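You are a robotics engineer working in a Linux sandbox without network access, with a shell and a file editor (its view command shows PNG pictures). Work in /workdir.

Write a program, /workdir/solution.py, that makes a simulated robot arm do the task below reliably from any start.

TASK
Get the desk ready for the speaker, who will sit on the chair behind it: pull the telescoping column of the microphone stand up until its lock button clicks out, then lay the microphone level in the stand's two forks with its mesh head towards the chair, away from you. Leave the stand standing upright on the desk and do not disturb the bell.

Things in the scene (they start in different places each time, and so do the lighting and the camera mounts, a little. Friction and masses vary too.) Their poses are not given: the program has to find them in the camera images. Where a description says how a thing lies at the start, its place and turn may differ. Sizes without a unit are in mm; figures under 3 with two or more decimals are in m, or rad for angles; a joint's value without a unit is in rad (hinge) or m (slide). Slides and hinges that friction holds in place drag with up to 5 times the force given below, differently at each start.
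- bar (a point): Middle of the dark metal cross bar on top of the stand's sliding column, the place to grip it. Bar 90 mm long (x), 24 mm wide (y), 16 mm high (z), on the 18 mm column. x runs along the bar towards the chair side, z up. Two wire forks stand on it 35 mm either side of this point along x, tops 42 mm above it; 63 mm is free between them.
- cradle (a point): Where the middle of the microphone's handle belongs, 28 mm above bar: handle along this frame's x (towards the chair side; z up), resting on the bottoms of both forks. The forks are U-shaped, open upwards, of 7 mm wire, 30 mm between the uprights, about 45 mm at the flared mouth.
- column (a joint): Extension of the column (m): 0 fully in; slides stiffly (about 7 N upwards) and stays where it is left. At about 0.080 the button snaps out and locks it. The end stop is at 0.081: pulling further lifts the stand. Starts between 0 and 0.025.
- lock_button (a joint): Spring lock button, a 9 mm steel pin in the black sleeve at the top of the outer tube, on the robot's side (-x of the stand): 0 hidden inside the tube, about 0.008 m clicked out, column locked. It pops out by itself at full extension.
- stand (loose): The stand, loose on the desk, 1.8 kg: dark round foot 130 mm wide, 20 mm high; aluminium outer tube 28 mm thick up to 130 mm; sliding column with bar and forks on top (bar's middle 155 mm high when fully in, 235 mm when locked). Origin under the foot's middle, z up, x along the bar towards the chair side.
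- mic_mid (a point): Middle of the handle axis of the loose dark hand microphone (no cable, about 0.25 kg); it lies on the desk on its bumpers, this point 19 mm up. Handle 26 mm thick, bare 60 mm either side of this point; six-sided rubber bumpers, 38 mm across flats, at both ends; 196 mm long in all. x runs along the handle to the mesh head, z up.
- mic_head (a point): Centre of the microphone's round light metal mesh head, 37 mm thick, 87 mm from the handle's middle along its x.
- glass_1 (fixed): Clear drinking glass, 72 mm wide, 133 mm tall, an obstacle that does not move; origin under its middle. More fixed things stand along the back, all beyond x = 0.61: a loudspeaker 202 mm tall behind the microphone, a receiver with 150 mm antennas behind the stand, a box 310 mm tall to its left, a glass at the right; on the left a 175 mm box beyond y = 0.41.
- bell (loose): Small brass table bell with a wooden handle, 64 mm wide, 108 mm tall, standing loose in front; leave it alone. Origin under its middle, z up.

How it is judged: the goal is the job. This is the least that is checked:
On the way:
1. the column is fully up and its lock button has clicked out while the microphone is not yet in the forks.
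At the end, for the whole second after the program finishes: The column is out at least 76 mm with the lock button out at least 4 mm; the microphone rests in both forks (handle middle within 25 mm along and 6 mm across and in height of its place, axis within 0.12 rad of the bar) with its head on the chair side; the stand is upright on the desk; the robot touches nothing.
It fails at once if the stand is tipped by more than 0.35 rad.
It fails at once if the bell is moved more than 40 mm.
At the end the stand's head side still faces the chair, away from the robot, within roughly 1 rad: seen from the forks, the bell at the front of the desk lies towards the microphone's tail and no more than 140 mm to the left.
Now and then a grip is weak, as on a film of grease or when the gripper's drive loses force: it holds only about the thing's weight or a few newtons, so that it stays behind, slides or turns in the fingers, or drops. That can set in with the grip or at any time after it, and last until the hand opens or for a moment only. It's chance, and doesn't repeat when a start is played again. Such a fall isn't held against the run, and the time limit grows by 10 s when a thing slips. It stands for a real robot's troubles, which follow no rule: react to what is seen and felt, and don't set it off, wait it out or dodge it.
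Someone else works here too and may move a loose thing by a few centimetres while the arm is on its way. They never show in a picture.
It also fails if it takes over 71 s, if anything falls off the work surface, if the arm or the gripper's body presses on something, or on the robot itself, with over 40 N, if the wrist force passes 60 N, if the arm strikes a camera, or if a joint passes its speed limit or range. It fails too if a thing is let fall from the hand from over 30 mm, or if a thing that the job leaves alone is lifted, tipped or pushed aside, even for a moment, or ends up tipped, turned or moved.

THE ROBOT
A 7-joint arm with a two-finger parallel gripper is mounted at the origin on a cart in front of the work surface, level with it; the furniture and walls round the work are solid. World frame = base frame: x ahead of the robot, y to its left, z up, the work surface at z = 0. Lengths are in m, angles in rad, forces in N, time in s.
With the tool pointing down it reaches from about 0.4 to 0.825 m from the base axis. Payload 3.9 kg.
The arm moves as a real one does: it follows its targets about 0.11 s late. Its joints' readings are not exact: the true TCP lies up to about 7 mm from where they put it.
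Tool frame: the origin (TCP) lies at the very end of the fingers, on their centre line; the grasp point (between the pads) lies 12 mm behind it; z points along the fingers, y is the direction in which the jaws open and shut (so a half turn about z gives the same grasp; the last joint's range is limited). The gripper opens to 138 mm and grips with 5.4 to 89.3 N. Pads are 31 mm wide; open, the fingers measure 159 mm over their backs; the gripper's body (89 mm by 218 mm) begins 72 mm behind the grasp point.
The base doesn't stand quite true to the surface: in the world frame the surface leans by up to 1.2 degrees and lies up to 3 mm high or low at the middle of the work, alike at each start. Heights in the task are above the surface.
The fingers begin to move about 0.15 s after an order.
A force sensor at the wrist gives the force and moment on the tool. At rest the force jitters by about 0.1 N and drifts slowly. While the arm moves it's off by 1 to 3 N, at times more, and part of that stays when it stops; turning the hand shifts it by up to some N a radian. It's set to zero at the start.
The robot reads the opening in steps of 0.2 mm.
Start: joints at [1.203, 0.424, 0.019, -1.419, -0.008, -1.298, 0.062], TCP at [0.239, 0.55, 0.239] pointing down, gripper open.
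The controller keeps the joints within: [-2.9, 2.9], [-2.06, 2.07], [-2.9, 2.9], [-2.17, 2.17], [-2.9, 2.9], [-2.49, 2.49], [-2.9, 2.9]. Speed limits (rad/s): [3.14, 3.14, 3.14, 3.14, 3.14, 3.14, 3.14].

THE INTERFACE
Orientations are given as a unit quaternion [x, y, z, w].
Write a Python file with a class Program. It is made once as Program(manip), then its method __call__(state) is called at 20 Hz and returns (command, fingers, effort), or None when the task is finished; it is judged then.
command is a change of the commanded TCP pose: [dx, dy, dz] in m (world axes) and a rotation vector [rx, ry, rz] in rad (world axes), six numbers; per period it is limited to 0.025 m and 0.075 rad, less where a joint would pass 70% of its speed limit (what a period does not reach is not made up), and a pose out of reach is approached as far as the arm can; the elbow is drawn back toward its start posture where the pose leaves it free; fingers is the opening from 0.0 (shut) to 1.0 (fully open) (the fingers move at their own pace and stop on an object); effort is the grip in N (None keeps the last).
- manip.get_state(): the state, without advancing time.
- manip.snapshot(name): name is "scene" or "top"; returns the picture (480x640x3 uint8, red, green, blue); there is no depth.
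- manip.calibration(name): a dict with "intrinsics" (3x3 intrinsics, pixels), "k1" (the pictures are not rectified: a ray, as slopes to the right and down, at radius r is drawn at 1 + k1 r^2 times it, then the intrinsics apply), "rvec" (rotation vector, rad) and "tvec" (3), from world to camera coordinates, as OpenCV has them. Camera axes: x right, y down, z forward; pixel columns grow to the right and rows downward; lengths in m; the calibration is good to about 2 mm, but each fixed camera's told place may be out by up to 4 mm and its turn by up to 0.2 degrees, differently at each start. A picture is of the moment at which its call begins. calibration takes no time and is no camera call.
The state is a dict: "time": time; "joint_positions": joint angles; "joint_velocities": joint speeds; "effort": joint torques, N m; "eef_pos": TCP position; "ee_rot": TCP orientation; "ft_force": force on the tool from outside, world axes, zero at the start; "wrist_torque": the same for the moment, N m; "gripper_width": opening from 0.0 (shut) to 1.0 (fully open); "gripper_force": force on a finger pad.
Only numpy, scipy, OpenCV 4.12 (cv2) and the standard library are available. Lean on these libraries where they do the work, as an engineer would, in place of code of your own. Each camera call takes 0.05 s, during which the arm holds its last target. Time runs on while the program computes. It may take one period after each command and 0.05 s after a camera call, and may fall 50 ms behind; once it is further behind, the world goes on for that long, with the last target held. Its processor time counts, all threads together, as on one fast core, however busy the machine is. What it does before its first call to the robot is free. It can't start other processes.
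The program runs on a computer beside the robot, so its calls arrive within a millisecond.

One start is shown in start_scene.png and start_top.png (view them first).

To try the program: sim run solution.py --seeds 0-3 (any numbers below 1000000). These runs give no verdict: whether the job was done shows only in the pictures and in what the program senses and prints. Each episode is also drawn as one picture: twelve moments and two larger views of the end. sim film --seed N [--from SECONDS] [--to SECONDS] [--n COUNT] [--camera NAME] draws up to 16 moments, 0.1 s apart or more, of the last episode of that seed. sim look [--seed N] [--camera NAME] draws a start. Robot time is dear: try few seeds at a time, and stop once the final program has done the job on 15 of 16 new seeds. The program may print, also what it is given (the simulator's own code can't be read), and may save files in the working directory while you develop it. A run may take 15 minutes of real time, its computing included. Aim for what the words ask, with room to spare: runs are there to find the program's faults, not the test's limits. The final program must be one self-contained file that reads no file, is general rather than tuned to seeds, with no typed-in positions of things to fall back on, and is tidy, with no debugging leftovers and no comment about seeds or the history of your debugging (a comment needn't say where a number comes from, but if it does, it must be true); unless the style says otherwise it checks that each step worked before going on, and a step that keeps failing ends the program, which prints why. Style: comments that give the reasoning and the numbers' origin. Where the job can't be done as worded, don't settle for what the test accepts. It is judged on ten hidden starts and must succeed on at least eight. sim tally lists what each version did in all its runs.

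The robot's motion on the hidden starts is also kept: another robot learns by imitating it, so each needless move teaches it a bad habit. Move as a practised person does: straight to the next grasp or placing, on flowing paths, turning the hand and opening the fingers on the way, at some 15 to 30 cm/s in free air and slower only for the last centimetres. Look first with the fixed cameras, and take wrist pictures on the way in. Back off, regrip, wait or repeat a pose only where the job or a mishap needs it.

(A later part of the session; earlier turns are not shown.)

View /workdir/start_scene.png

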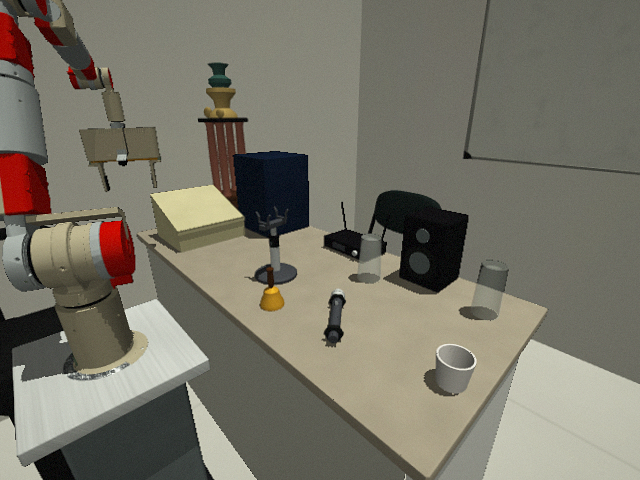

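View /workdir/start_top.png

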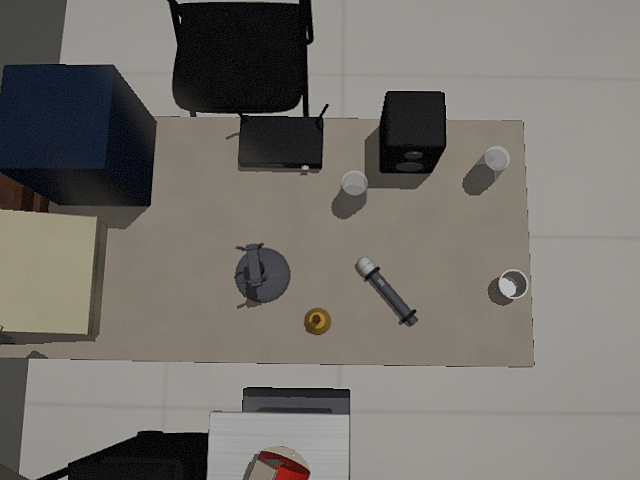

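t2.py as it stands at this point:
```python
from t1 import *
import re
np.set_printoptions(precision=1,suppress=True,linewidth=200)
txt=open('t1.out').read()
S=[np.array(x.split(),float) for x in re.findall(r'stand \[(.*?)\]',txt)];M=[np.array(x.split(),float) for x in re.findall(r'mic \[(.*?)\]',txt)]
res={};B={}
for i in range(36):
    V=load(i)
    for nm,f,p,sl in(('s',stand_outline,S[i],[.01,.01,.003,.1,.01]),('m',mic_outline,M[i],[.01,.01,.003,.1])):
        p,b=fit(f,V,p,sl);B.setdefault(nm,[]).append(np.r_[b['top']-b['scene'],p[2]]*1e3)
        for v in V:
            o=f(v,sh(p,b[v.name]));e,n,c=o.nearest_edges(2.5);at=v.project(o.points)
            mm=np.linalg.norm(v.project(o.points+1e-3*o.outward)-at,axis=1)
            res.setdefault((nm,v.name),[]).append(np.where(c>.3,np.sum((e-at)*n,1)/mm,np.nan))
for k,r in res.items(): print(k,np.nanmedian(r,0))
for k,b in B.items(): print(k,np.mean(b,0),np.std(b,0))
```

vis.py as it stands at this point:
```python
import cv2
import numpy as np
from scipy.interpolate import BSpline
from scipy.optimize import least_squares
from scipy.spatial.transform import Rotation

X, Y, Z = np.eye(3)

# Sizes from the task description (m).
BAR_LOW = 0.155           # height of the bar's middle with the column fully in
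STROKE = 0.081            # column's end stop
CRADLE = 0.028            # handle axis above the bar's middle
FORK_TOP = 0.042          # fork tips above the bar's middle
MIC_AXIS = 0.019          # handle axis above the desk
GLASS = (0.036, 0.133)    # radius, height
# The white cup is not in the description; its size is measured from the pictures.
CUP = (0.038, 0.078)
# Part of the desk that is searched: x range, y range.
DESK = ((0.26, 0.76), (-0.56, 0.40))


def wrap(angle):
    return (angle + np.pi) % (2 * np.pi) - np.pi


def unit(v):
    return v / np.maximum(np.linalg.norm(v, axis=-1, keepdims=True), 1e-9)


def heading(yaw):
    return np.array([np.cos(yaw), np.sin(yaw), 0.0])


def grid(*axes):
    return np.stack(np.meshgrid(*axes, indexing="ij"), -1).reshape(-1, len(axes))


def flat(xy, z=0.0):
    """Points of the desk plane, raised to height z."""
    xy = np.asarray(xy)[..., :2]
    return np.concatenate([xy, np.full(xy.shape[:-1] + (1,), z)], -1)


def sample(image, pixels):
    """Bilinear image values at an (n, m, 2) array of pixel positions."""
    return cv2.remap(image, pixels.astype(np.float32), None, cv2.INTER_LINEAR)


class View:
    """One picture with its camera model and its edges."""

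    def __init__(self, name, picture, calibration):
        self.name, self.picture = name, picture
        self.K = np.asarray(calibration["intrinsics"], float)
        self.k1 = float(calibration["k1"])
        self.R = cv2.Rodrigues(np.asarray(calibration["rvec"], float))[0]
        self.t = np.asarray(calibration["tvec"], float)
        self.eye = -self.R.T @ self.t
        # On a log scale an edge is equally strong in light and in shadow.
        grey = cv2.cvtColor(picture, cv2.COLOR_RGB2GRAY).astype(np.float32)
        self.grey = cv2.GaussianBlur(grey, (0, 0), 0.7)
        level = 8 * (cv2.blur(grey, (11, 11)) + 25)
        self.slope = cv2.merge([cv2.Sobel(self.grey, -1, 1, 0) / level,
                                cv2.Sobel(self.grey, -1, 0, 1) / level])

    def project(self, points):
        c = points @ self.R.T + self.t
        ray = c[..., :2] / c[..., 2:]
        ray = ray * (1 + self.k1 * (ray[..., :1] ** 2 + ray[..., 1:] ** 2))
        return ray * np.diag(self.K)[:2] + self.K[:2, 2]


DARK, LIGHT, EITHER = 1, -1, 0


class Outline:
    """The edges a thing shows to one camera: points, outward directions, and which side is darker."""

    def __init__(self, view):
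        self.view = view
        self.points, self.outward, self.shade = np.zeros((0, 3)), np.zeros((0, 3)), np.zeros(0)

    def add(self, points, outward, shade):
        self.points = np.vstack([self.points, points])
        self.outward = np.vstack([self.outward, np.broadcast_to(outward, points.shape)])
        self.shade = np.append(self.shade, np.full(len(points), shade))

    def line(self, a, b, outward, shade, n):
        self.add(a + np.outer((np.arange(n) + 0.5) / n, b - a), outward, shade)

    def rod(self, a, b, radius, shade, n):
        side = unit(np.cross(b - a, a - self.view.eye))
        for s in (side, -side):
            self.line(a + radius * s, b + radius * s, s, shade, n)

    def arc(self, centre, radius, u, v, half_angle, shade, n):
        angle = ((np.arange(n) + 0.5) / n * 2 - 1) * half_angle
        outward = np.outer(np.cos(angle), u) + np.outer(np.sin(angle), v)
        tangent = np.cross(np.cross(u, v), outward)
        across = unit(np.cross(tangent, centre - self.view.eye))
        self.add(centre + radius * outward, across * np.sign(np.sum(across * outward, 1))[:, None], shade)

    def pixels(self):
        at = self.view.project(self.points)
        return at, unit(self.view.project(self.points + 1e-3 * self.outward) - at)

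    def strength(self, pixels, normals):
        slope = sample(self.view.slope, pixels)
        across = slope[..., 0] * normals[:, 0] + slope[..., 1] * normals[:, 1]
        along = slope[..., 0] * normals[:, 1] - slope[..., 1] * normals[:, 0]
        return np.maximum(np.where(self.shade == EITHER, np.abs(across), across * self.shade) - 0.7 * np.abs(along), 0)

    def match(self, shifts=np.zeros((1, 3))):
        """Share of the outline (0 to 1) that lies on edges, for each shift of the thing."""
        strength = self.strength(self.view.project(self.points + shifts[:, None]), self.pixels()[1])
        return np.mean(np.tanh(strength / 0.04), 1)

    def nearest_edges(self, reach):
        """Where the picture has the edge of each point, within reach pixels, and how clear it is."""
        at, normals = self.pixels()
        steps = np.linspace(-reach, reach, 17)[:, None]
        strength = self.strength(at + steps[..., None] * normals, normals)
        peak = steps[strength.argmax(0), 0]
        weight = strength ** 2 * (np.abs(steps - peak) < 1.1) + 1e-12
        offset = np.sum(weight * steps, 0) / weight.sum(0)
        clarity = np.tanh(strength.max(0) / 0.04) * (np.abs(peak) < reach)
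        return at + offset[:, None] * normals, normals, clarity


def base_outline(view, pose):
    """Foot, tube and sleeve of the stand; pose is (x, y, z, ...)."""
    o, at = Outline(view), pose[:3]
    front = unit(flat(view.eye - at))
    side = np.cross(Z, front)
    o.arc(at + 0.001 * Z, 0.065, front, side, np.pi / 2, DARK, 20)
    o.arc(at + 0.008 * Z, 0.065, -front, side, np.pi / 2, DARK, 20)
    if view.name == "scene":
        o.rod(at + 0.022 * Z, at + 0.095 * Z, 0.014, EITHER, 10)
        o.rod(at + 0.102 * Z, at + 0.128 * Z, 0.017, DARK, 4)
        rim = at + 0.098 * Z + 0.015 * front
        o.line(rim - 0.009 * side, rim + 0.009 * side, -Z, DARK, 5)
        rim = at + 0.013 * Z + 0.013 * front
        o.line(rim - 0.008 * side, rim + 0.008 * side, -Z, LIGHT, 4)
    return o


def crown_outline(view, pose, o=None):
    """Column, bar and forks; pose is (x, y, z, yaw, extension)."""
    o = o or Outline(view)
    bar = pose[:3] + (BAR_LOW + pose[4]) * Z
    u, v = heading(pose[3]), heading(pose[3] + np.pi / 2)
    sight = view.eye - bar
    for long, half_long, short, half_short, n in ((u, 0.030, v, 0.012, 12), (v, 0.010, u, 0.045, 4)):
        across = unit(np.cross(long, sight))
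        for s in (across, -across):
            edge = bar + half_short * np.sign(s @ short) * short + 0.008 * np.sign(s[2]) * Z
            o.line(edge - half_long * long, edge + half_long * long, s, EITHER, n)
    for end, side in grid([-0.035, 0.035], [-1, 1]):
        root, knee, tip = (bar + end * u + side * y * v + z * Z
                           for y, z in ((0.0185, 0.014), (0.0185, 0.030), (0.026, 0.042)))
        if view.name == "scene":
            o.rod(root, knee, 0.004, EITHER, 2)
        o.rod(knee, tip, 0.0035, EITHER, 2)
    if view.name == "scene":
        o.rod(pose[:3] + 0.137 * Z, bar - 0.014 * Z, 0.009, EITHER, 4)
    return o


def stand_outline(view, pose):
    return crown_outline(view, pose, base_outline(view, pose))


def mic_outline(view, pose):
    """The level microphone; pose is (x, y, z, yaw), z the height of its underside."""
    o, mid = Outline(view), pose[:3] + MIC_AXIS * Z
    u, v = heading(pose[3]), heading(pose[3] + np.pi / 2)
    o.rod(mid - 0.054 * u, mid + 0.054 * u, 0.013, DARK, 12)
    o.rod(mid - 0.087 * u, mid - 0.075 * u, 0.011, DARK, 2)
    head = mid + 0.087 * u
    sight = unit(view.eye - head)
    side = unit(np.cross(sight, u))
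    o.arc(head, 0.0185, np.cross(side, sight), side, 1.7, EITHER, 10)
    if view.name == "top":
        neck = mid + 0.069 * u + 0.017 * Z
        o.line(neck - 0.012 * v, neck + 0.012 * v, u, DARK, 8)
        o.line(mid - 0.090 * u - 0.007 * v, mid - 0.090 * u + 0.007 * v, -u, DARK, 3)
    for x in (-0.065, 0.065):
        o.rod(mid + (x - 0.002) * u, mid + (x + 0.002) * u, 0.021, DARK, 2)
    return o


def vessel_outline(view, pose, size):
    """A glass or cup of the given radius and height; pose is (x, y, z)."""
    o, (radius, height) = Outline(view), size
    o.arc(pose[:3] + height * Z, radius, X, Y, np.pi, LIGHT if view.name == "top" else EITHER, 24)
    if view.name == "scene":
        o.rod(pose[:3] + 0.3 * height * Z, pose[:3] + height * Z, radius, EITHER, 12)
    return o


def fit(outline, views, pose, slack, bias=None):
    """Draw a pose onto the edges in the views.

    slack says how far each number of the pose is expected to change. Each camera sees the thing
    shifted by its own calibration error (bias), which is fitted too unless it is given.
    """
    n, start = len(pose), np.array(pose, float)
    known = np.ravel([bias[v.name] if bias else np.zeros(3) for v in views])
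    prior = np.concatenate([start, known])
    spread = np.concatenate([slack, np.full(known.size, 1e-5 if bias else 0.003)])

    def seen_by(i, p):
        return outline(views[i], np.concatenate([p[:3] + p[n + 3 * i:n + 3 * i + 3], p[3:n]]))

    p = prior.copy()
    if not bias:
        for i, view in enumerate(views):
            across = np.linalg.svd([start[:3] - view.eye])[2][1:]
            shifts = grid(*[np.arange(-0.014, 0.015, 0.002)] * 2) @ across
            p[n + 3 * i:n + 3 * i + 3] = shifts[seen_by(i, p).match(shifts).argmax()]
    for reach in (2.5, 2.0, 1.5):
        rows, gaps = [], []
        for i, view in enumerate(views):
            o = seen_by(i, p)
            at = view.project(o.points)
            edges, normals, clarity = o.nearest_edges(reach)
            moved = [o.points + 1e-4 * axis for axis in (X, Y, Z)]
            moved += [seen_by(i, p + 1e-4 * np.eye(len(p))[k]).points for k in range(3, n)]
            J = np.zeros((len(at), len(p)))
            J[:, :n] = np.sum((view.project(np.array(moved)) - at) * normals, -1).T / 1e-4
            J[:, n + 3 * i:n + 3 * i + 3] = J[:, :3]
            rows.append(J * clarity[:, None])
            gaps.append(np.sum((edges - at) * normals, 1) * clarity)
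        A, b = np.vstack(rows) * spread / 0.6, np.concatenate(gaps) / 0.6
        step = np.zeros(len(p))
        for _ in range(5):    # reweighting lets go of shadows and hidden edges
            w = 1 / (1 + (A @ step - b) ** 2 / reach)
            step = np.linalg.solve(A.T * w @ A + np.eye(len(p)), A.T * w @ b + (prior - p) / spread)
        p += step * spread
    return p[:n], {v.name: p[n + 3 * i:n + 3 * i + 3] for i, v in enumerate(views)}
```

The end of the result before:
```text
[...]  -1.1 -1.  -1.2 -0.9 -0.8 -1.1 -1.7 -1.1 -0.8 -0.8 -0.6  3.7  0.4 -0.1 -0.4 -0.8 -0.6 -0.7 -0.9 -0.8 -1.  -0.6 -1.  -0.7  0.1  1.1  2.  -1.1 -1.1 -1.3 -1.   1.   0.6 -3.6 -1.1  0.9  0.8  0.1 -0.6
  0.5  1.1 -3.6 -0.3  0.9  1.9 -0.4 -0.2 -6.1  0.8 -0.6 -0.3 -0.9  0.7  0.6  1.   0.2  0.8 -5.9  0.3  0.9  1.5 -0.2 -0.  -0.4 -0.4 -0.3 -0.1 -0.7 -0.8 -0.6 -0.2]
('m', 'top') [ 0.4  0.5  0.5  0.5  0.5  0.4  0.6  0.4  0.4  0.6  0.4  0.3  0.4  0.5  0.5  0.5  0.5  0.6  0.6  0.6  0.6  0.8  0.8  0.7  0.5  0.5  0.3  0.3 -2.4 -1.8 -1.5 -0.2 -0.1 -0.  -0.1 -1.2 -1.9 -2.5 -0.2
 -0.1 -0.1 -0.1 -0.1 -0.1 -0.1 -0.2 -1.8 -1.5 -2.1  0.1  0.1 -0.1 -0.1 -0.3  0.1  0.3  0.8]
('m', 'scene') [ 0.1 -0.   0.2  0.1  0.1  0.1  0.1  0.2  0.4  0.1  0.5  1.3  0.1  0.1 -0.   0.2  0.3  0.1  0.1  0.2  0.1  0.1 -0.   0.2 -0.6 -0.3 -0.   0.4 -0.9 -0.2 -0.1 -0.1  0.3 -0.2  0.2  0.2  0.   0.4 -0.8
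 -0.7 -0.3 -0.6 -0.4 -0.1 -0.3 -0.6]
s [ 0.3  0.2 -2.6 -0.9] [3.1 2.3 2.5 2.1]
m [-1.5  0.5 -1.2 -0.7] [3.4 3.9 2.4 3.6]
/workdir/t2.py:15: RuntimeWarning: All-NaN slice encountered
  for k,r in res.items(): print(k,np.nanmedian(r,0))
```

```bash
cd /workdir; python3 - <<'E'
s=open('vis.py').read()
a=s.index("    for long, half_long");b=s.index("    for end, side in grid")
s=s[:a]+'''    for long, half_long, short, half_short, n in ((u, 0.030, v, 0.012, 10), (v, 0.010, u, 0.045, 3)):
        near = np.sign(sight @ short) * short
        across = unit(np.cross(long, sight))
        edges = [half_short * near + 0.008 * Z, -half_short * near + 0.008 * Z]
        if view.name == "scene":
            edges.append(half_short * near - 0.008 * Z)
        for edge in edges:
            o.line(bar + edge - half_long * long, bar + edge + half_long * long, across, EITHER, n)
'''+s[b:]
s=s.replace("o.arc(at + 0.008 * Z, 0.065, -front","o.arc(at + 0.010 * Z, 0.065, -front").replace("o.rod(at + 0.022 * Z, at + 0.095 * Z","o.rod(at + 0.036 * Z, at + 0.090 * Z").replace("0.017, DARK, 4","0.016, DARK, 4").replace("mid - 0.090 * u","mid - 0.088 * u").replace("mid - 0.087 * u","mid - 0.085 * u").replace("at + 0.013 * Z + 0.013 * front","at + 0.010 * Z + 0.013 * front").replace("np.sign(sight @ short) * short","np.copysign(1, sight @ short) * short")
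open('vis.py','w').write(s)
E
export OMP_NUM_THREADS=1; python3 t2.py | cut -c1-200
cat vis.py > e1.py; cat >> e1.py <<'E'
np.set_printoptions(precision=4,suppress=True,linewidth=200)
def sh(p,b): p=np.array(p,float); p[:3]+=b; return p
class Program:
    def __init__(s,m): s.m=m; s.g=s.run(); s.f=1;s.e=10;s.log=False
    def __call__(s,st):
        s.st=st
        if s.log: print('%.2f'%st['time'],np.round(s.p*1e3,1),np.round((st['eef_pos']-s.p)*1e3,1),np.round((Rotation.from_quat(st['ee_rot'])*s.R.inv()).as_rotvec(),3),np.round(st['ft_force'],1),np.round(st['wrist_torque'],2),'%.1f %.1f'%(st['gripper_width']*138,st['gripper_force']))
        return next(s.g,None)
    def go(s,p,yaw,T):
        p0=s.p.copy();R1=Rotation.from_euler('ZX',[yaw,np.pi]);r=(R1*s.R.inv()).as_rotvec();n=int(T*20);l=0
        for k in range(1,n+1):
            u=k/n;u=u*u*(3-2*u);d=u-l;l=u
            s.p=s.p+(p-p0)*d;s.R=Rotation.from_rotvec(r*d)*s.R
            yield np.r_[(p-p0)*d,r*d],s.f,s.e
    def run(s):
        V=[View(n,s.m.snapshot(n),s.m.calibration(n)) for n in('top','scene')];top=V[0]
        G=flat(grid(np.arange(*DESK[0],.004),np.arange(*DESK[1],.004)))
        p=G[base_outline(top,np.array([.5,0,0])).match(G-[.5,0,0]).argmax()]
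        p,b=fit(base_outline,V,p,[.01,.01,.003])
        H=grid(np.arange(-1.2,1.2,.08),np.arange(0,.03,.004))
        S=[sum(crown_outline(v,sh(np.r_[p,h],b[v.name])).match()[0] for v in V) for h in H]
        p,b=fit(stand_outline,V,np.r_[p,H[np.argmax(S)]],[.01,.01,.003,.1,.01])
        st=s.m.get_state();print(p,st['time'],st['eef_pos'],st['ft_force'])
        s.p=st['eef_pos'].copy();s.R=Rotation.from_quat(st['ee_rot'])
        bar=p[:3]+(BAR_LOW+p[4]-.012)*Z;s.f=.45
        yield from s.go(bar+.08*Z,p[3],2.5)
        s.log=True
        yield from s.go(bar,p[3],.8)
        s.f=0;s.e=8
        yield from s.go(bar,p[3],1.2)
        s.e=50
        yield from s.go(bar,p[3],.5)
        yield from s.go(bar+(.086-p[4])*Z,p[3],2.2)
        yield from s.go(s.p,p[3],.4)
        yield from s.go(s.p-.007*Z,p[3],.7)
        s.f=.5
        yield from s.go(s.p,p[3],.7)
E
sim run e1.py --seeds 8
```

```text
('s', 'top') [-0.2 -0.5 -0.5 -0.6 -0.6 -0.5 -0.5 -0.6 -0.3 -0.4 -0.4 -0.2 -0.1 -0.2  0.   0.3  0.4  0.5  0.6  0.6 -0.5 -0.7 -0.7 -1.  -0.2 -0.4 -0.3 -0.1 -0.2  0.   0.4 -0.6 -0.2  0.1  0.4  0.3  0.2  
  0.2 -1.5 -1.  -1.  -1.  -1.2 -0.8 -1.1 -1.1 -0.9 -0.4  0.6  0.5  0.6  0.9  1.1  1.   0.8  0.7  0.7  0.6 -0.9  0.5  0.7 -0.8 -0.5 -0.7 -1.2 -0.6  2.5  0.4  0.7  0.8 -0.7 -0.4 -0.4 -0.7  0.7  0.4
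  0.5  0.6 -0.6 -0.4]
('s', 'scene') [-0.8 -0.3 -0.5 -0.4 -0.1 -0.1 -0.   0.1 -0.   0.1  0.1 -0.1  0.1 -0.  -0.1  0.   0.   0.1  0.3  0.8 -2.  -2.  -1.9 -1.3 -1.  -0.5  0.1  0.5  0.8  nan  nan  0.9  1.6  0.9  0.6  0.3  0.2
 -0.  -2.1 -0.3  0.1 -0.2 -0.3 -0.2 -0.3 -0.4 -0.7  0.1 -3.9  0.7  0.5  0.4  0.3  0.1  0.1  0.2  0.   0.5 -3.5 -3.5 -1.2  1.2 -1.5 -1.3 -1.   0.4 -0.   0.3  0.7  0.5 -0.   nan -7.5 -7.7 -7.7 -4.9
 -4.7 -5.  -4.6 -4.5 -4.5 -4.2 -3.3 -0.9  2.5 -2.4 -0.3  0.7  0.8  0.7  1.   0.8  0.9  0.7  1.2 -0.9 -1.1 -1.2 -0.9 -0.4 -1.1 -1.8 -0.9 -0.8 -0.7 -3.4 -3.9 -2.9 -0.5  1.1  1.8  1.5  1.4  1.2  1.1
  1.3 -2.5 -0.9  1.2  0.8  0.2 -0.4  0.6  1.1 -0.2 -0.4  1.2  1.8 -0.5 -0.1 -6.2  0.6 -0.5 -0.3 -0.1  0.6  0.3  0.9 -0.   0.9 -4.6  0.2  0.9  1.5 -0.6  0.6 -0.6 -0.4 -0.3 -0.1 -0.5 -0.6 -0.5 -0.1]
('m', 'top') [ 0.4  0.5  0.5  0.5  0.5  0.5  0.6  0.5  0.3  0.6  0.4  0.3  0.4  0.6  0.3  0.5  0.5  0.5  0.7  0.6  0.6  0.8  0.8  0.7  0.3  0.5  0.2  0.3 -2.4 -1.5 -1.5 -0.1 -0.   0.3 -0.  -1.3 -1.6 -
  0.   0.1  0.1  0.1 -0.   0.1 -0.1 -0.2  0.1 -0.6  0.2  0.   0.  -0.1 -0.3 -0.   0.3  0.7]
('m', 'scene') [ 0.1 -0.2  0.1  0.1  0.   0.1  0.1  0.1  0.4  0.2  0.5  1.3  0.   0.  -0.   0.1  0.3  0.1  0.1  0.4  0.1  0.1 -0.   0.2 -0.6 -0.1 -0.   0.1 -0.3 -0.4 -0.1 -0.2  0.1 -0.   0.1  0.2  0.3
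 -1.  -0.5 -0.6 -0.4 -0.3 -0.4 -0.7]
s [-0.4 -0.9 -2.6 -1.8] [2.9 2.5 2.2 2.1]
m [-1.2  0.6 -0.2 -0.3] [3.6 4.  2.4 3.7]
seed 8: ran (10.97 s, 0.57 s of it while the program computed)
  peaks (forces smoothed over 0.04 s; joint_speed as a share of its limit): {'wrist_N': 18.57, 'joint_speed': 0.17}
  printed:
    [ 0.4958  0.1023 -0.0026  0.3575  0.01  ] 0.6667 [0.2374 0.5524 0.2322] [ 0.585   0.2229 -0.361 ]
    3.22 [495.8 102.3 229.5] [ 0.1 -5.3  7.7] [-0.003 -0.01  -0.003] [-0.5  1.5 -0.2] [-0.04 -0.04 -0.03] 62.2 0.0
    3.27 [495.8 102.3 227. ] [ 0.5 -4.4  9.7] [-0.002 -0.009 -0.001] [-0.3  1.9 -0.2] [-0.01 -0.06 -0.03] 62.2 0.0
    3.32 [495.8 102.3 223. ] [ 0.3 -3.3 12.8] [-0.001 -0.007  0.001] [-0.8  1.6 -0.3] [-0.01  0.01 -0.03] 62.2 0.0
    3.37 [495.8 102.3 217.9] [ 0.7 -2.3 16.9] [-0.001 -0.006  0.003] [-1.9  1.9  0.2] [-0.    0.09 -0.03] 62.2 0.0
    3.42 [495.8 102.3 211.9] [ 3.5 -1.3 20.2] [-0.001 -0.013  0.004] [-0.9  2.   1.8] [ 0.01 -0.02 -0.03] 62.2 0.0
    3.47 [495.8 102.3 205.1] [ 6.1 -0.6 21.8] [ 0.    -0.02   0.005] [ 1.7  2.6 -0.3] [ 0.06 -0.31 -0.01] 62.2 0.0
    3.52 [495.8 102.3 197.9] [ 5.1 -0.6 22.4] [-0.001 -0.017  0.005] [-0.9  2.  -0.7] [ 0.01 -0.01 -0.03] 62.2 0.0
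    3.57 [495.8 102.3 190.4] [ 3.4 -1.  22.6] [-0.002 -0.012  0.005] [-1.1  2.2 -0.3] [ 0.    0.01 -0.02] 62.2 0.0
    3.62 [495.8 102.3 183. ] [ 2.3 -1.4 22.8] [-0.004 -0.009  0.005] [-1.1  1.8  0.3] [ 0.    0.01 -0.02] 62.2 0.0
    3.67 [495.8 102.3 175.7] [ 1.9 -1.7 22.6] [-0.005 -0.008  0.004] [-0.5  1.8  0.2] [-0.01  0.01 -0.02] 62.2 0.0
    3.72 [495.8 102.3 169. ] [ 2.1 -2.  22.1] [-0.006 -0.008  0.005] [-0.7  1.7  0.1] [ 0.01 -0.03 -0.03] 62.2 0.0
    3.77 [495.8 102.3 162.9] [ 2.2 -2.2 21. ] [-0.006 -0.008  0.005] [-0.8  1.3 -0.4] [ 0.01 -0.02 -0.02] 62.2 0.0
    3.82 [495.8 102.3 157.8] [ 2.2 -2.4 19.5] [-0.007 -0.008  0.006] [-0.2  1.4 -1. ] [-0.03 -0.02 -0.02] 62.2 0.0
    3.87 [495.8 102.3 153.9] [ 2.2 -2.3 17.4] [-0.007 -0.008  0.006] [ 0.3  1.3 -0.8] [-0.   -0.02 -0.02] 62.2 0.0
    3.92 [495.8 102.3 151.3] [ 2.1 -2.1 14.6] [-0.006 -0.008  0.006] [-0.1  2.1 -1.4] [ 0.   -0.02 -0.03] 62.2 0.0
    3.97 [495.8 102.3 150.4] [ 2.  -2.1 11.4] [-0.006 -0.008  0.005] [-0.6  2.2 -1.5] [-0.   -0.02 -0.03] 62.2 0.0
    4.02 [495.8 102.3 150.4] [ 1.8 -2.1  8.8] [-0.005 -0.008  0.005] [-0.7  2.  -0.9] [-0.02 -0.01 -0.03] 62.2 0.0
    4.07 [495.8 102.3 150.4] [ 1.7 -1.9  7.5] [-0.004 -0.008  0.006] [-0.9  2.  -0.8] [-0.01 -0.01 -0.03] 62.2 0.0
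    4.12 [495.8 102.3 150.4] [ 1.8 -1.6  7. ] [-0.003 -0.009  0.006] [-0.8  1.6 -0.3] [ 0.   -0.02 -0.02] 62.2 0.0
    4.17 [495.8 102.3 150.4] [ 1.8 -1.3  6.4] [-0.003 -0.009  0.005] [-0.7  1.6 -0.5] [ 0.   -0.02 -0.02] 56.1 0.0
    4.22 [495.8 102.3 150.4] [ 1.7 -1.1  6. ] [-0.002 -0.008  0.004] [-1.   2.  -0.5] [ 0.01 -0.01 -0.02] 45.3 0.0
    4.27 [495.8 102.3 150.4] [ 1.3 -0.7  5.7] [-0.001 -0.007  0.002] [-1.4  6.7  0.4] [ 1.11  0.3  -0.06] 32.7 2.3
    4.32 [495.8 102.3 150.4] [0.2 0.8 5.6] [-0.007 -0.005  0.015] [-3.2 -2.3  0.5] [-0.5  -0.22 -0.01] 24.1 8.0
    4.37 [495.8 102.3 150.4] [0.6 1.4 5.5] [-0.01  -0.006  0.022] [-0.2  0.3  7.8] [-0.3   0.08 -0.01] 24.1 8.0
    4.42 [495.8 102.3 150.4] [0.7 1.3 5.4] [-0.003 -0.005  0.019] [-3.2  6.6  7. ] [1.05 0.55 0.09] 24.1 8.0
    4.47 [495.8 102.3 150.4] [1.  1.1 5.4] [-0.004 -0.006  0.017] [-2.   1.2  7.7] [-0.08  0.24 -0.03] 24.1 8.0
    4.52 [495.8 102.3 150.4] [1.  1.1 5.4] [-0.004 -0.005  0.016] [-3.   1.9  8.8] [ 0.09  0.49 -0.01] 24.1 8.0
    4.57 [495.8 102.3 150.4] [1.  1.1 5.4] [-0.004 -0.005  0.016] [-2.7  2.2  9. ] [0.1  0.43 0.01] 24.1 8.0
    4.62 [495.8 102.3 150.4] [1.  1.1 5.4] [-0.004 -0.005  0.016] [-2.3  1.9  8.9] [ 0.02  0.32 -0.02] 24.1 8.0
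    4.67 [495.8 102.3 150.4] [1.  1.1 5.4] [-0.004 -0.005  0.016] [-2.3  2.2  8.8] [0.09 0.31 0.  ] 24.1 8.0
    4.72 [495.8 102.3 150.4] [1.  1.1 5.4] [-0.004 -0.005  0.016] [-2.1  2.1  8.8] [ 0.09  0.28 -0.01] 24.1 8.0
    4.77 [495.8 102.3 150.4] [1.  1.1 5.4] [-0.004 -0.005  0.016] [-2.3  2.1  8.8] [ 0.07  0.33 -0.01] 24.1 8.0
    4.82 [495.8 102.3 150.4] [1.  1.1 5.4] [-0.004 -0.005  0.016] [-2.4  2.1  8.9] [ 0.07  0.33 -0.01] 24.1 8.0
    4.87 [495.8 102.3 150.4] [1.  1.1 5.4] [-0.004 -0.005  0.016] [-2.4  2.   8.9] [ 0.06  0.32 -0.01] 24.1 8.0
    4.92 [495.8 102.3 150.4] [1.  1.1 5.4] [-0.004 -0.005  0.016] [-2.4  2.1  8.9] [ 0.05  0.33 -0.01] 24.1 8.0
    4.97 [495.8 102.3 150.4] [1.  1.1 5.4] [-0.004 -0.005  0.016] [-2.3  2.1  8.9] [ 0.07  0.33 -0.02] 24.1 8.0
    5.02 [495.8 102.3 150.4] [1.  1.1 5.4] [-0.004 -0.005  0.016] [-2.3  2.1  8.9] [ 0.05  0.33 -0.01] 24.1 8.0
    5.07 [495.8 102.3 150.4] [1.  1.1 5.4] [-0.004 -0.005  0.016] [-2.3  2.1  8.9] [ 0.06  0.33 -0.01] 24.1 8.0
    5.12 [495.8 102.3 150.4] [1.  1.1 5.4] [-0.004 -0.005  0.016] [-2.4  2.1  8.9] [ 0.07  0.33 -0.  ] 24.1 8.0
    5.17 [495.8 102.3 150.4] [1.  1.1 5.4] [-0.004 -0.005  0.016] [-2.4  2.1  8.9] [ 0.06  0.33 -0.01] 24.1 8.0
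    5.22 [495.8 102.3 150.4] [1.  1.1 5.4] [-0.004 -0.005  0.016] [-2.3  2.   8.8] [ 0.05  0.33 -0.01] 23.8 50.0
    5.27 [495.8 102.3 150.4] [1.  1.1 5.4] [-0.004 -0.005  0.016] [-2.4  2.   9. ] [ 0.06  0.34 -0.01] 23.8 50.0
    5.32 [495.8 102.3 150.4] [1.  1.1 5.4] [-0.004 -0.005  0.016] [-2.4  2.   8.8] [0.06 0.33 0.  ] 23.8 50.0
    5.37 [495.8 102.3 150.4] [1.  1.1 5.4] [-0.004 -0.005  0.016] [-2.5  2.   8.9] [ 0.05  0.33 -0.01] 23.8 50.0
    5.42 [495.8 102.3 150.4] [1.  1.1 5.4] [-0.004 -0.005  0.016] [-2.4  1.9  8.9] [ 0.05  0.34 -0.01] 23.8 50.0
    5.47 [495.8 102.3 150.4] [1.  1.1 5.4] [-0.004 -0.005  0.016] [-2.3  2.1  8.8] [ 0.06  0.34 -0.01] 23.8 50.0
    5.52 [495.8 102.3 150.4] [1.  1.1 5.4] [-0.004 -0.005  0.016] [-2.3  2.   8.9] [ 0.05  0.32 -0.01] 23.8 50.0
    5.57 [495.8 102.3 150.4] [1.  1.1 5.4] [-0.004 -0.005  0.016] [-2.3  2.1  9. ] [ 0.05  0.32 -0.  ] 23.8 50.0
    5.62 [495.8 102.3 150.4] [1.  1.1 5.4] [-0.004 -0.005  0.016] [-2.4  2.1  8.9] [ 0.05  0.34 -0.  ] 23.8 50.0
    5.67 [495.8 102.3 150.4] [1.  1.1 5.4] [-0.004 -0.005  0.016] [-2.4  2.   8.9] [ 0.05  0.32 -0.  ] 23.8 50.0
    5.72 [495.8 102.3 150.5] [1.  1.1 5.3] [-0.004 -0.005  0.016] [-2.3  2.   8.9] [ 0.05  0.32 -0.01] 23.8 50.0
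    5.77 [495.8 102.3 150.9] [1.  1.1 5. ] [-0.004 -0.005  0.016] [-2.3  2.   8.3] [ 0.04  0.32 -0.  ] 23.8 50.0
    5.82 [495.8 102.3 151.4] [1.  1.1 4.4] [-0.004 -0.005  0.016] [-2.2  2.   7.2] [0.03 0.29 0.  ] 23.8 50.0
    5.87 [495.8 102.3 152.2] [1.  1.1 3.7] [-0.004 -0.005  0.016] [-2.1  1.9  5.6] [-0.    0.26 -0.  ] 23.8 50.0
    5.92 [495.8 102.3 153.1] [1.  1.1 2.7] [-0.004 -0.005  0.016] [-1.9  1.6  3.2] [-0.01  0.23 -0.  ] 23.8 50.0
    5.97 [495.8 102.3 154.3] [1.  1.1 1.6] [-0.004 -0.005  0.016] [-0.9  1.7 -1.2] [0.02 0.03 0.06] 23.8 50.0
    6.02 [495.8 102.3 155.6] [1.  1.1 0.4] [-0.004 -0.006  0.015] [-0.5  2.  -5.8] [ 0.03 -0.01  0.09] 23.8 50.0
    6.07 [495.8 102.3 157. ] [ 1.   1.  -1.1] [-0.003 -0.006  0.012] [ -0.8   2.1 -12. ] [0.04 0.02 0.02] 23.8 50.0
    6.12 [495.8 102.3 158.7] [ 0.6  0.7 -2.4] [-0.003 -0.005  0.01 ] [  1.1   2.2 -16.6] [ 0.17 -0.46 -0.02] 23.8 50.0
    6.17 [495.8 102.3 160.4] [-0.5 -0.  -3.1] [-0.004 -0.003  0.009] [  1.    2.8 -16.4] [ 0.16 -0.4   0.01] 23.8 50.0
    6.22 [495.8 102.3 162.3] [-2.3 -1.2 -3.5] [-0.005  0.     0.007] [ -0.7   2.1 -16.4] [ 0.13 -0.32 -0.01] 23.8 50.0
    6.27 [495.8 102.3 164.3] [-4.  -2.4 -4. ] [-0.006  0.004  0.006] [ -1.3   2.  -16.9] [ 0.06 -0.18 -0.02] 23.8 50.0
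    6.32 [495.8 102.3 166.4] [-5.  -3.4 -3.8] [-0.007  0.006  0.004] [ -0.7   2.3 -17.3] [ 0.04  0.05 -0.02] 23.8 50.0
    6.37 [495.8 102.3 168.6] [-5.4 -4.3 -3. ] [-0.007  0.008  0.003] [ -1.2   2.  -17. ] [ 0.1   0.02 -0.  ] 23.8 50.0
    6.42 [495.8 102.3 170.9] [-4.7 -4.9 -2.1] [-0.007  0.007  0.001] [ -1.9   1.4 -16.6] [ 0.03  0.36 -0.02] 23.8 50.0
    6.47 [495.8 102.3 173.2] [-3.3 -5.3 -1.5] [-0.007  0.004  0.   ] [ -2.1   1.7 -16.7] [-0.02  0.19 -0.02] 23.8 50.0
    6.52 [495.8 102.3 175.7] [-1.3 -5.7 -0.7] [-0.006 -0.001 -0.001] [ -0.9   1.5 -16.4] [ 0.05 -0.03 -0.03] 23.8 50.0
    6.57 [495.8 102.3 178.2] [ 1.  -6.1 -0.1] [-0.004 -0.007 -0.003] [ -0.4   1.4 -16.5] [ 0.11  0.01 -0.01] 23.8 50.0
    6.62 [495.8 102.3 180.7] [ 2.7 -6.1  0.4] [-0.005 -0.011 -0.005] [  0.1   1.5 -16.4] [-0.31 -0.07 -0.04] 23.8 50.0
    6.67 [495.8 102.3 183.2] [ 3.5 -5.5  0.8] [-0.005 -0.014 -0.003] [  1.1   0.9 -16.3] [-0.22 -0.34 -0.02] 23.8 50.0
    6.72 [495.8 102.3 185.8] [ 3.4 -4.6  1. ] [-0.004 -0.013  0.001] [  0.9   1.2 -16.4] [-0.08 -0.27  0.03] 23.8 50.0
    6.77 [495.8 102.3 188.4] [ 2.7 -3.7  1. ] [-0.003 -0.011  0.002] [ -0.1   2.2 -16.4] [ 0.08 -0.07 -0.  ] 23.8 50.0
    6.82 [495.8 102.3 191. ] [ 1.7 -3.   0.8] [-0.003 -0.009  0.002] [ -0.8   2.1 -16.7] [ 0.09  0.08 -0.01] 23.8 50.0
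    6.87 [495.8 102.3 193.6] [ 1.  -2.8  0.7] [-0.003 -0.007  0.003] [ -0.8   1.7 -16.6] [ 0.07  0.05 -0.02] 23.8 50.0
    6.92 [495.8 102.3 196.1] [ 0.6 -2.7  0.8] [-0.004 -0.006  0.003] [ -0.7   1.7 -16.3] [ 0.02  0.05 -0.03] 23.8 50.0
    6.97 [495.8 102.3 198.6] [ 0.5 -2.6  1. ] [-0.005 -0.006  0.003] [ -0.9   1.4 -16.3] [-0.04  0.02 -0.03] 23.8 50.0
    7.02 [495.8 102.3 201.1] [ 0.5 -2.4  1.1] [-0.005 -0.006  0.005] [ -0.6   1.7 -16.6] [-0.06  0.03 -0.02] 23.8 50.0
    7.07 [495.8 102.3 203.5] [ 0.6 -2.2  1.2] [-0.005 -0.007  0.005] [ -0.3   1.6 -17. ] [-0.04  0.05 -0.02] 23.8 50.0
    7.12 [495.8 102.3 205.9] [ 0.6 -2.   1.4] [-0.005 -0.007  0.005] [ -0.7   2.  -16.5] [-0.02  0.05 -0.01] 23.8 50.0
    7.17 [495.8 102.3 208.2] [ 0.6 -1.9  1.5] [-0.004 -0.007  0.005] [ -0.6   1.7 -16.2] [-0.01  0.06 -0.01] 23.8 50.0
    7.22 [495.8 102.3 210.4] [ 0.6 -1.9  1.7] [-0.005 -0.007  0.005] [ -1.3   1.6 -16.6] [-0.02  0.05 -0.01] 23.8 50.0
    7.27 [495.8 102.3 212.5] [ 0.6 -1.9  1.9] [-0.005 -0.007  0.005] [ -0.5   1.3 -17.1] [ 0.    0.05 -0.01] 23.8 50.0
    7.32 [495.8 102.3 214.5] [ 0.6 -2.   2.1] [-0.004 -0.007  0.005] [ -0.3   1.4 -17. ] [ 0.01  0.06 -0.02] 23.8 50.0
    7.37 [495.8 102.3 216.4] [ 0.6 -2.   2.3] [-0.004 -0.007  0.005] [ -1.2   1.3 -16.7] [0.02 0.14 0.01] 23.8 50.0
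    7.42 [495.8 102.3 218.1] [ 0.7 -1.9  2.5] [-0.004 -0.007  0.005] [ -1.4   1.5 -16.6] [ 0.04  0.17 -0.01] 23.8 50.0
    7.47 [495.8 102.3 219.7] [ 0.8 -1.9  2.8] [-0.004 -0.007  0.005] [ -1.    2.  -16.1] [ 0.04  0.19 -0.02] 23.8 50.0
    7.52 [495.8 102.3 221.2] [ 1.  -1.9  3.1] [-0.004 -0.008  0.005] [ -1.1   1.9 -14.8] [ 0.06  0.15 -0.02] 23.8 50.0
    7.57 [495.8 102.3 222.5] [ 1.1 -1.9  3.7] [-0.004 -0.008  0.005] [ -1.3   2.  -14.2] [ 0.05  0.37 -0.03] 23.8 50.0
    7.62 [495.8 102.3 223.6] [ 1.1 -1.9  3.9] [-0.004 -0.008  0.005] [ -0.9   2.1 -16.6] [ 0.03  0.3  -0.03] 23.8 50.0
    7.67 [495.8 102.3 224.6] [ 1.3 -1.9  3.6] [-0.004 -0.008  0.005] [ -0.8   1.8 -18.8] [ 0.   -0.05 -0.02] 23.8 50.0
    7.72 [495.8 102.3 225.4] [ 1.8 -1.9  3.9] [-0.004 -0.01   0.005] [ -0.8   2.  -18.2] [-0.02 -0.02 -0.03] 23.8 50.0
    7.77 [495.8 102.3 225.9] [ 2.3 -1.9  4.5] [-0.004 -0.011  0.005] [ -0.3   2.1 -17.5] [-0.02 -0.01 -0.03] 23.8 50.0
    7.82 [495.8 102.3 226.3] [ 2.6 -1.8  5.1] [-0.003 -0.012  0.005] [ -0.5   1.8 -17.3] [-0.01 -0.03 -0.02] 23.8 50.0
    7.87 [495.8 102.3 226.4] [ 2.9 -1.8  5.6] [-0.003 -0.013  0.005] [ -0.5   1.8 -17.6] [-0.   -0.03 -0.02] 23.8 50.0
    7.92 [495.8 102.3 226.4] [ 3.1 -1.7  5.9] [-0.003 -0.013  0.005] [ -0.5   1.6 -17.9] [ 0.01 -0.02 -0.02] 23.8 50.0
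    7.97 [495.8 102.3 226.4] [ 3.1 -1.6  6.1] [-0.003 -0.013  0.005] [ -0.4   1.8 -17.8] [ 0.04 -0.1  -0.03] 23.8 50.0
    8.02 [495.8 102.3 226.4] [ 2.9 -1.6  6.2] [-0.003 -0.013  0.005] [ -0.2   2.  -17.7] [ 0.05 -0.11 -0.02] 23.8 50.0
    8.07 [495.8 102.3 226.4] [ 2.5 -1.7  6.3] [-0.003 -0.012  0.005] [ -0.5   1.8 -18. ] [ 0.02 -0.02 -0.02] 23.8 50.0
    8.12 [495.8 102.3 226.4] [ 2.1 -1.9  6.3] [-0.004 -0.01   0.005] [ -1.    1.7 -17.9] [ 0.    0.06 -0.02] 23.8 50.0
    8.17 [495.8 102.3 226.4] [ 1.6 -2.   6.3] [-0.004 -0.009  0.005] [ -0.9   1.5 -17.9] [-0.01  0.04 -0.03] 23.8 50.0
    8.22 [495.8 102.3 226.4] [ 1.3 -2.1  6.4] [-0.004 -0.008  0.005] [ -0.9   1.3 -17.8] [-0.01  0.04 -0.02] 23.8 50.0
    8.27 [495.8 102.3 226.4] [ 1.  -2.2  6.5] [-0.005 -0.007  0.005] [ -0.7   1.6 -18.1] [-0.01  0.04 -0.02] 23.8 50.0
    8.32 [495.8 102.3 226.3] [ 0.9 -2.2  6.6] [-0.005 -0.007  0.005] [ -0.8   1.7 -18. ] [-0.01  0.04 -0.02] 23.8 50.0
    8.37 [495.8 102.3 226. ] [ 0.9 -2.2  7. ] [-0.005 -0.007  0.005] [ -0.8   1.7 -18.1] [-0.    0.04 -0.03] 23.8 50.0
    8.42 [495.8 102.3 225.5] [ 1.  -2.2  7.4] [-0.005 -0.007  0.005] [ -0.6   1.7 -18.1] [ 0.02 -0.01 -0.03] 23.8 50.0
    8.47 [495.8 102.3 225. ] [ 1.2 -2.1  7.9] [-0.004 -0.007  0.005] [ -0.5   1.8 -18.2] [ 0.01  0.06 -0.03] 23.8 50.0
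    8.52 [495.8 102.3 224.3] [ 1.5 -2.   8.5] [-0.004 -0.008  0.005] [ -0.9   1.7 -18.2] [-0.    0.04 -0.02] 23.8 50.0
    8.57 [495.8 102.3 223.6] [ 2.  -1.9  9.3] [-0.004 -0.009  0.005] [ -1.    1.6 -17.9] [-0.    0.03 -0.02] 23.8 50.0
    8.62 [495.8 102.3 222.9] [ 2.5 -1.7 10. ] [-0.004 -0.011  0.005] [ -1.    1.6 -17.6] [-0.01  0.09 -0.02] 23.8 50.0
    8.67 [495.8 102.3 222.1] [ 3.2 -1.6 10.7] [-0.003 -0.013  0.005] [ -0.9   1.7 -18.3] [-0.03  0.13 -0.04] 23.8 50.0
    8.72 [495.8 102.3 221.4] [ 4.1 -1.3 11.4] [-0.002 -0.015  0.005] [ -0.5   1.8 -17.5] [-0.01  0.11 -0.03] 23.8 50.0
    8.77 [495.8 102.3 220.8] [ 4.9 -1.1 11.7] [-0.002 -0.018  0.005] [ -0.6   2.1 -16.9] [ 0.03 -0.04 -0.03] 23.8 50.0
    8.82 [495.8 102.3 220.2] [ 5.7 -0.9 11.2] [-0.001 -0.021  0.005] [  0.    2.2 -18.2] [-0.   -0.01 -0.03] 23.8 50.0
    8.87 [495.8 102.3 219.8] [ 5.9 -0.9 10.7] [-0.    -0.022  0.005] [  0.6   2.2 -19. ] [ 0.04 -0.31 -0.02] 23.8 50.0
    8.92 [495.8 102.3 219.5] [ 5.5 -0.9 10.5] [-0.001 -0.022  0.005] [  0.9   2.5 -17.5] [ 0.11 -0.34 -0.03] 23.8 50.0
    8.97 [495.8 102.3 219.4] [ 4.5 -1.1  9.9] [-0.001 -0.02   0.005] [  0.3   2.  -17.3] [ 0.06 -0.06 -0.02] 23.8 50.0
    9.02 [495.8 102.3 219.4] [ 3.2 -1.5  9. ] [-0.002 -0.016  0.005] [ -0.1   1.7 -18.6] [-0.01  0.04 -0.03] 23.8 50.0
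    9.07 [495.8 102.3 219.4] [ 1.7 -2.   8.7] [-0.003 -0.012  0.005] [ -0.3   1.7 -18.2] [-0.    0.04 -0.02] 23.8 50.0
    9.12 [495.8 102.3 219.4] [ 0.4 -2.3  8.6] [-0.004 -0.009  0.005] [ -1.8   1.1 -16.7] [-0.05  0.32 -0.03] 23.8 50.0
    9.17 [495.8 102.3 219.4] [ 3.4 -2.4 11. ] [-0.004 -0.018  0.005] [-0.7  1.7  2.6] [ 0.01 -0.02 -0.02] 29.7 0.0
    9.22 [495.8 102.3 219.4] [ 5.8 -2.5 10.9] [-0.004 -0.024  0.005] [-0.2  1.7  3. ] [-0.02 -0.05 -0.01] 40.7 0.0
    9.27 [495.8 102.3 219.4] [ 2.9 -2.9  9.4] [-0.005 -0.015  0.005] [-1.3  2.6 -4.2] [ 0.02  0.02 -0.03] 53.5 0.0
    9.32 [495.8 102.3 219.4] [ 3.2 -2.8 10.9] [-0.005 -0.017  0.006] [-0.6  1.5  1.5] [-0.03 -0.02 -0.03] 63.3 0.0
    9.37 [495.8 102.3 219.4] [ 4.5 -2.2  9.7] [-0.004 -0.02   0.005] [-0.3  2.1 -2.6] [ 0.02 -0.03 -0.03] 67.1 0.0
    9.42 [495.8 102.3 219.4] [ 4.5 -2.2  9.7] [-0.004 -0.019  0.006] [-0.5  1.9 -0.5] [ 0.   -0.02 -0.01] 68.2 0.0
    9.47 [495.8 102.3 219.4] [ 4.4 -2.3  9.9] [-0.004 -0.019  0.006] [-1.   1.7  0.7] [-0.03  0.   -0.02] 68.7 0.0
    9.52 [495.8 102.3 219.4] [ 4.1 -2.3  9.2] [-0.004 -0.018  0.005] [-1.2  2.1 -0.5] [-0.   -0.01 -0.03] 68.9 0.0
    9.57 [495.8 102.3 219.4] [ 3.7 -2.3  8.6] [-0.004 -0.016  0.005] [-0.9  2.1 -0.3] [-0.    0.01 -0.02] 68.9 0.0
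    9.62 [495.8 102.3 219.4] [ 3.4 -2.3  8.1] [-0.004 -0.015  0.005] [-0.6  1.8 -0.4] [-0.01 -0.   -0.03] 68.9 0.0
    9.67 [495.8 102.3 219.4] [ 3.2 -2.3  7.6] [-0.005 -0.014  0.005] [-0.6  1.8 -0.5] [ 0.01 -0.03 -0.03] 68.9 0.0
seed 8 drawn, picture: /workdir/pics/film_37_8.png
1 run
/workdir/t2.py:15: RuntimeWarning: All-NaN slice encountered
  for k,r in res.items(): print(k,np.nanmedian(r,0))
```

View /workdir/pics/film_37_8.png

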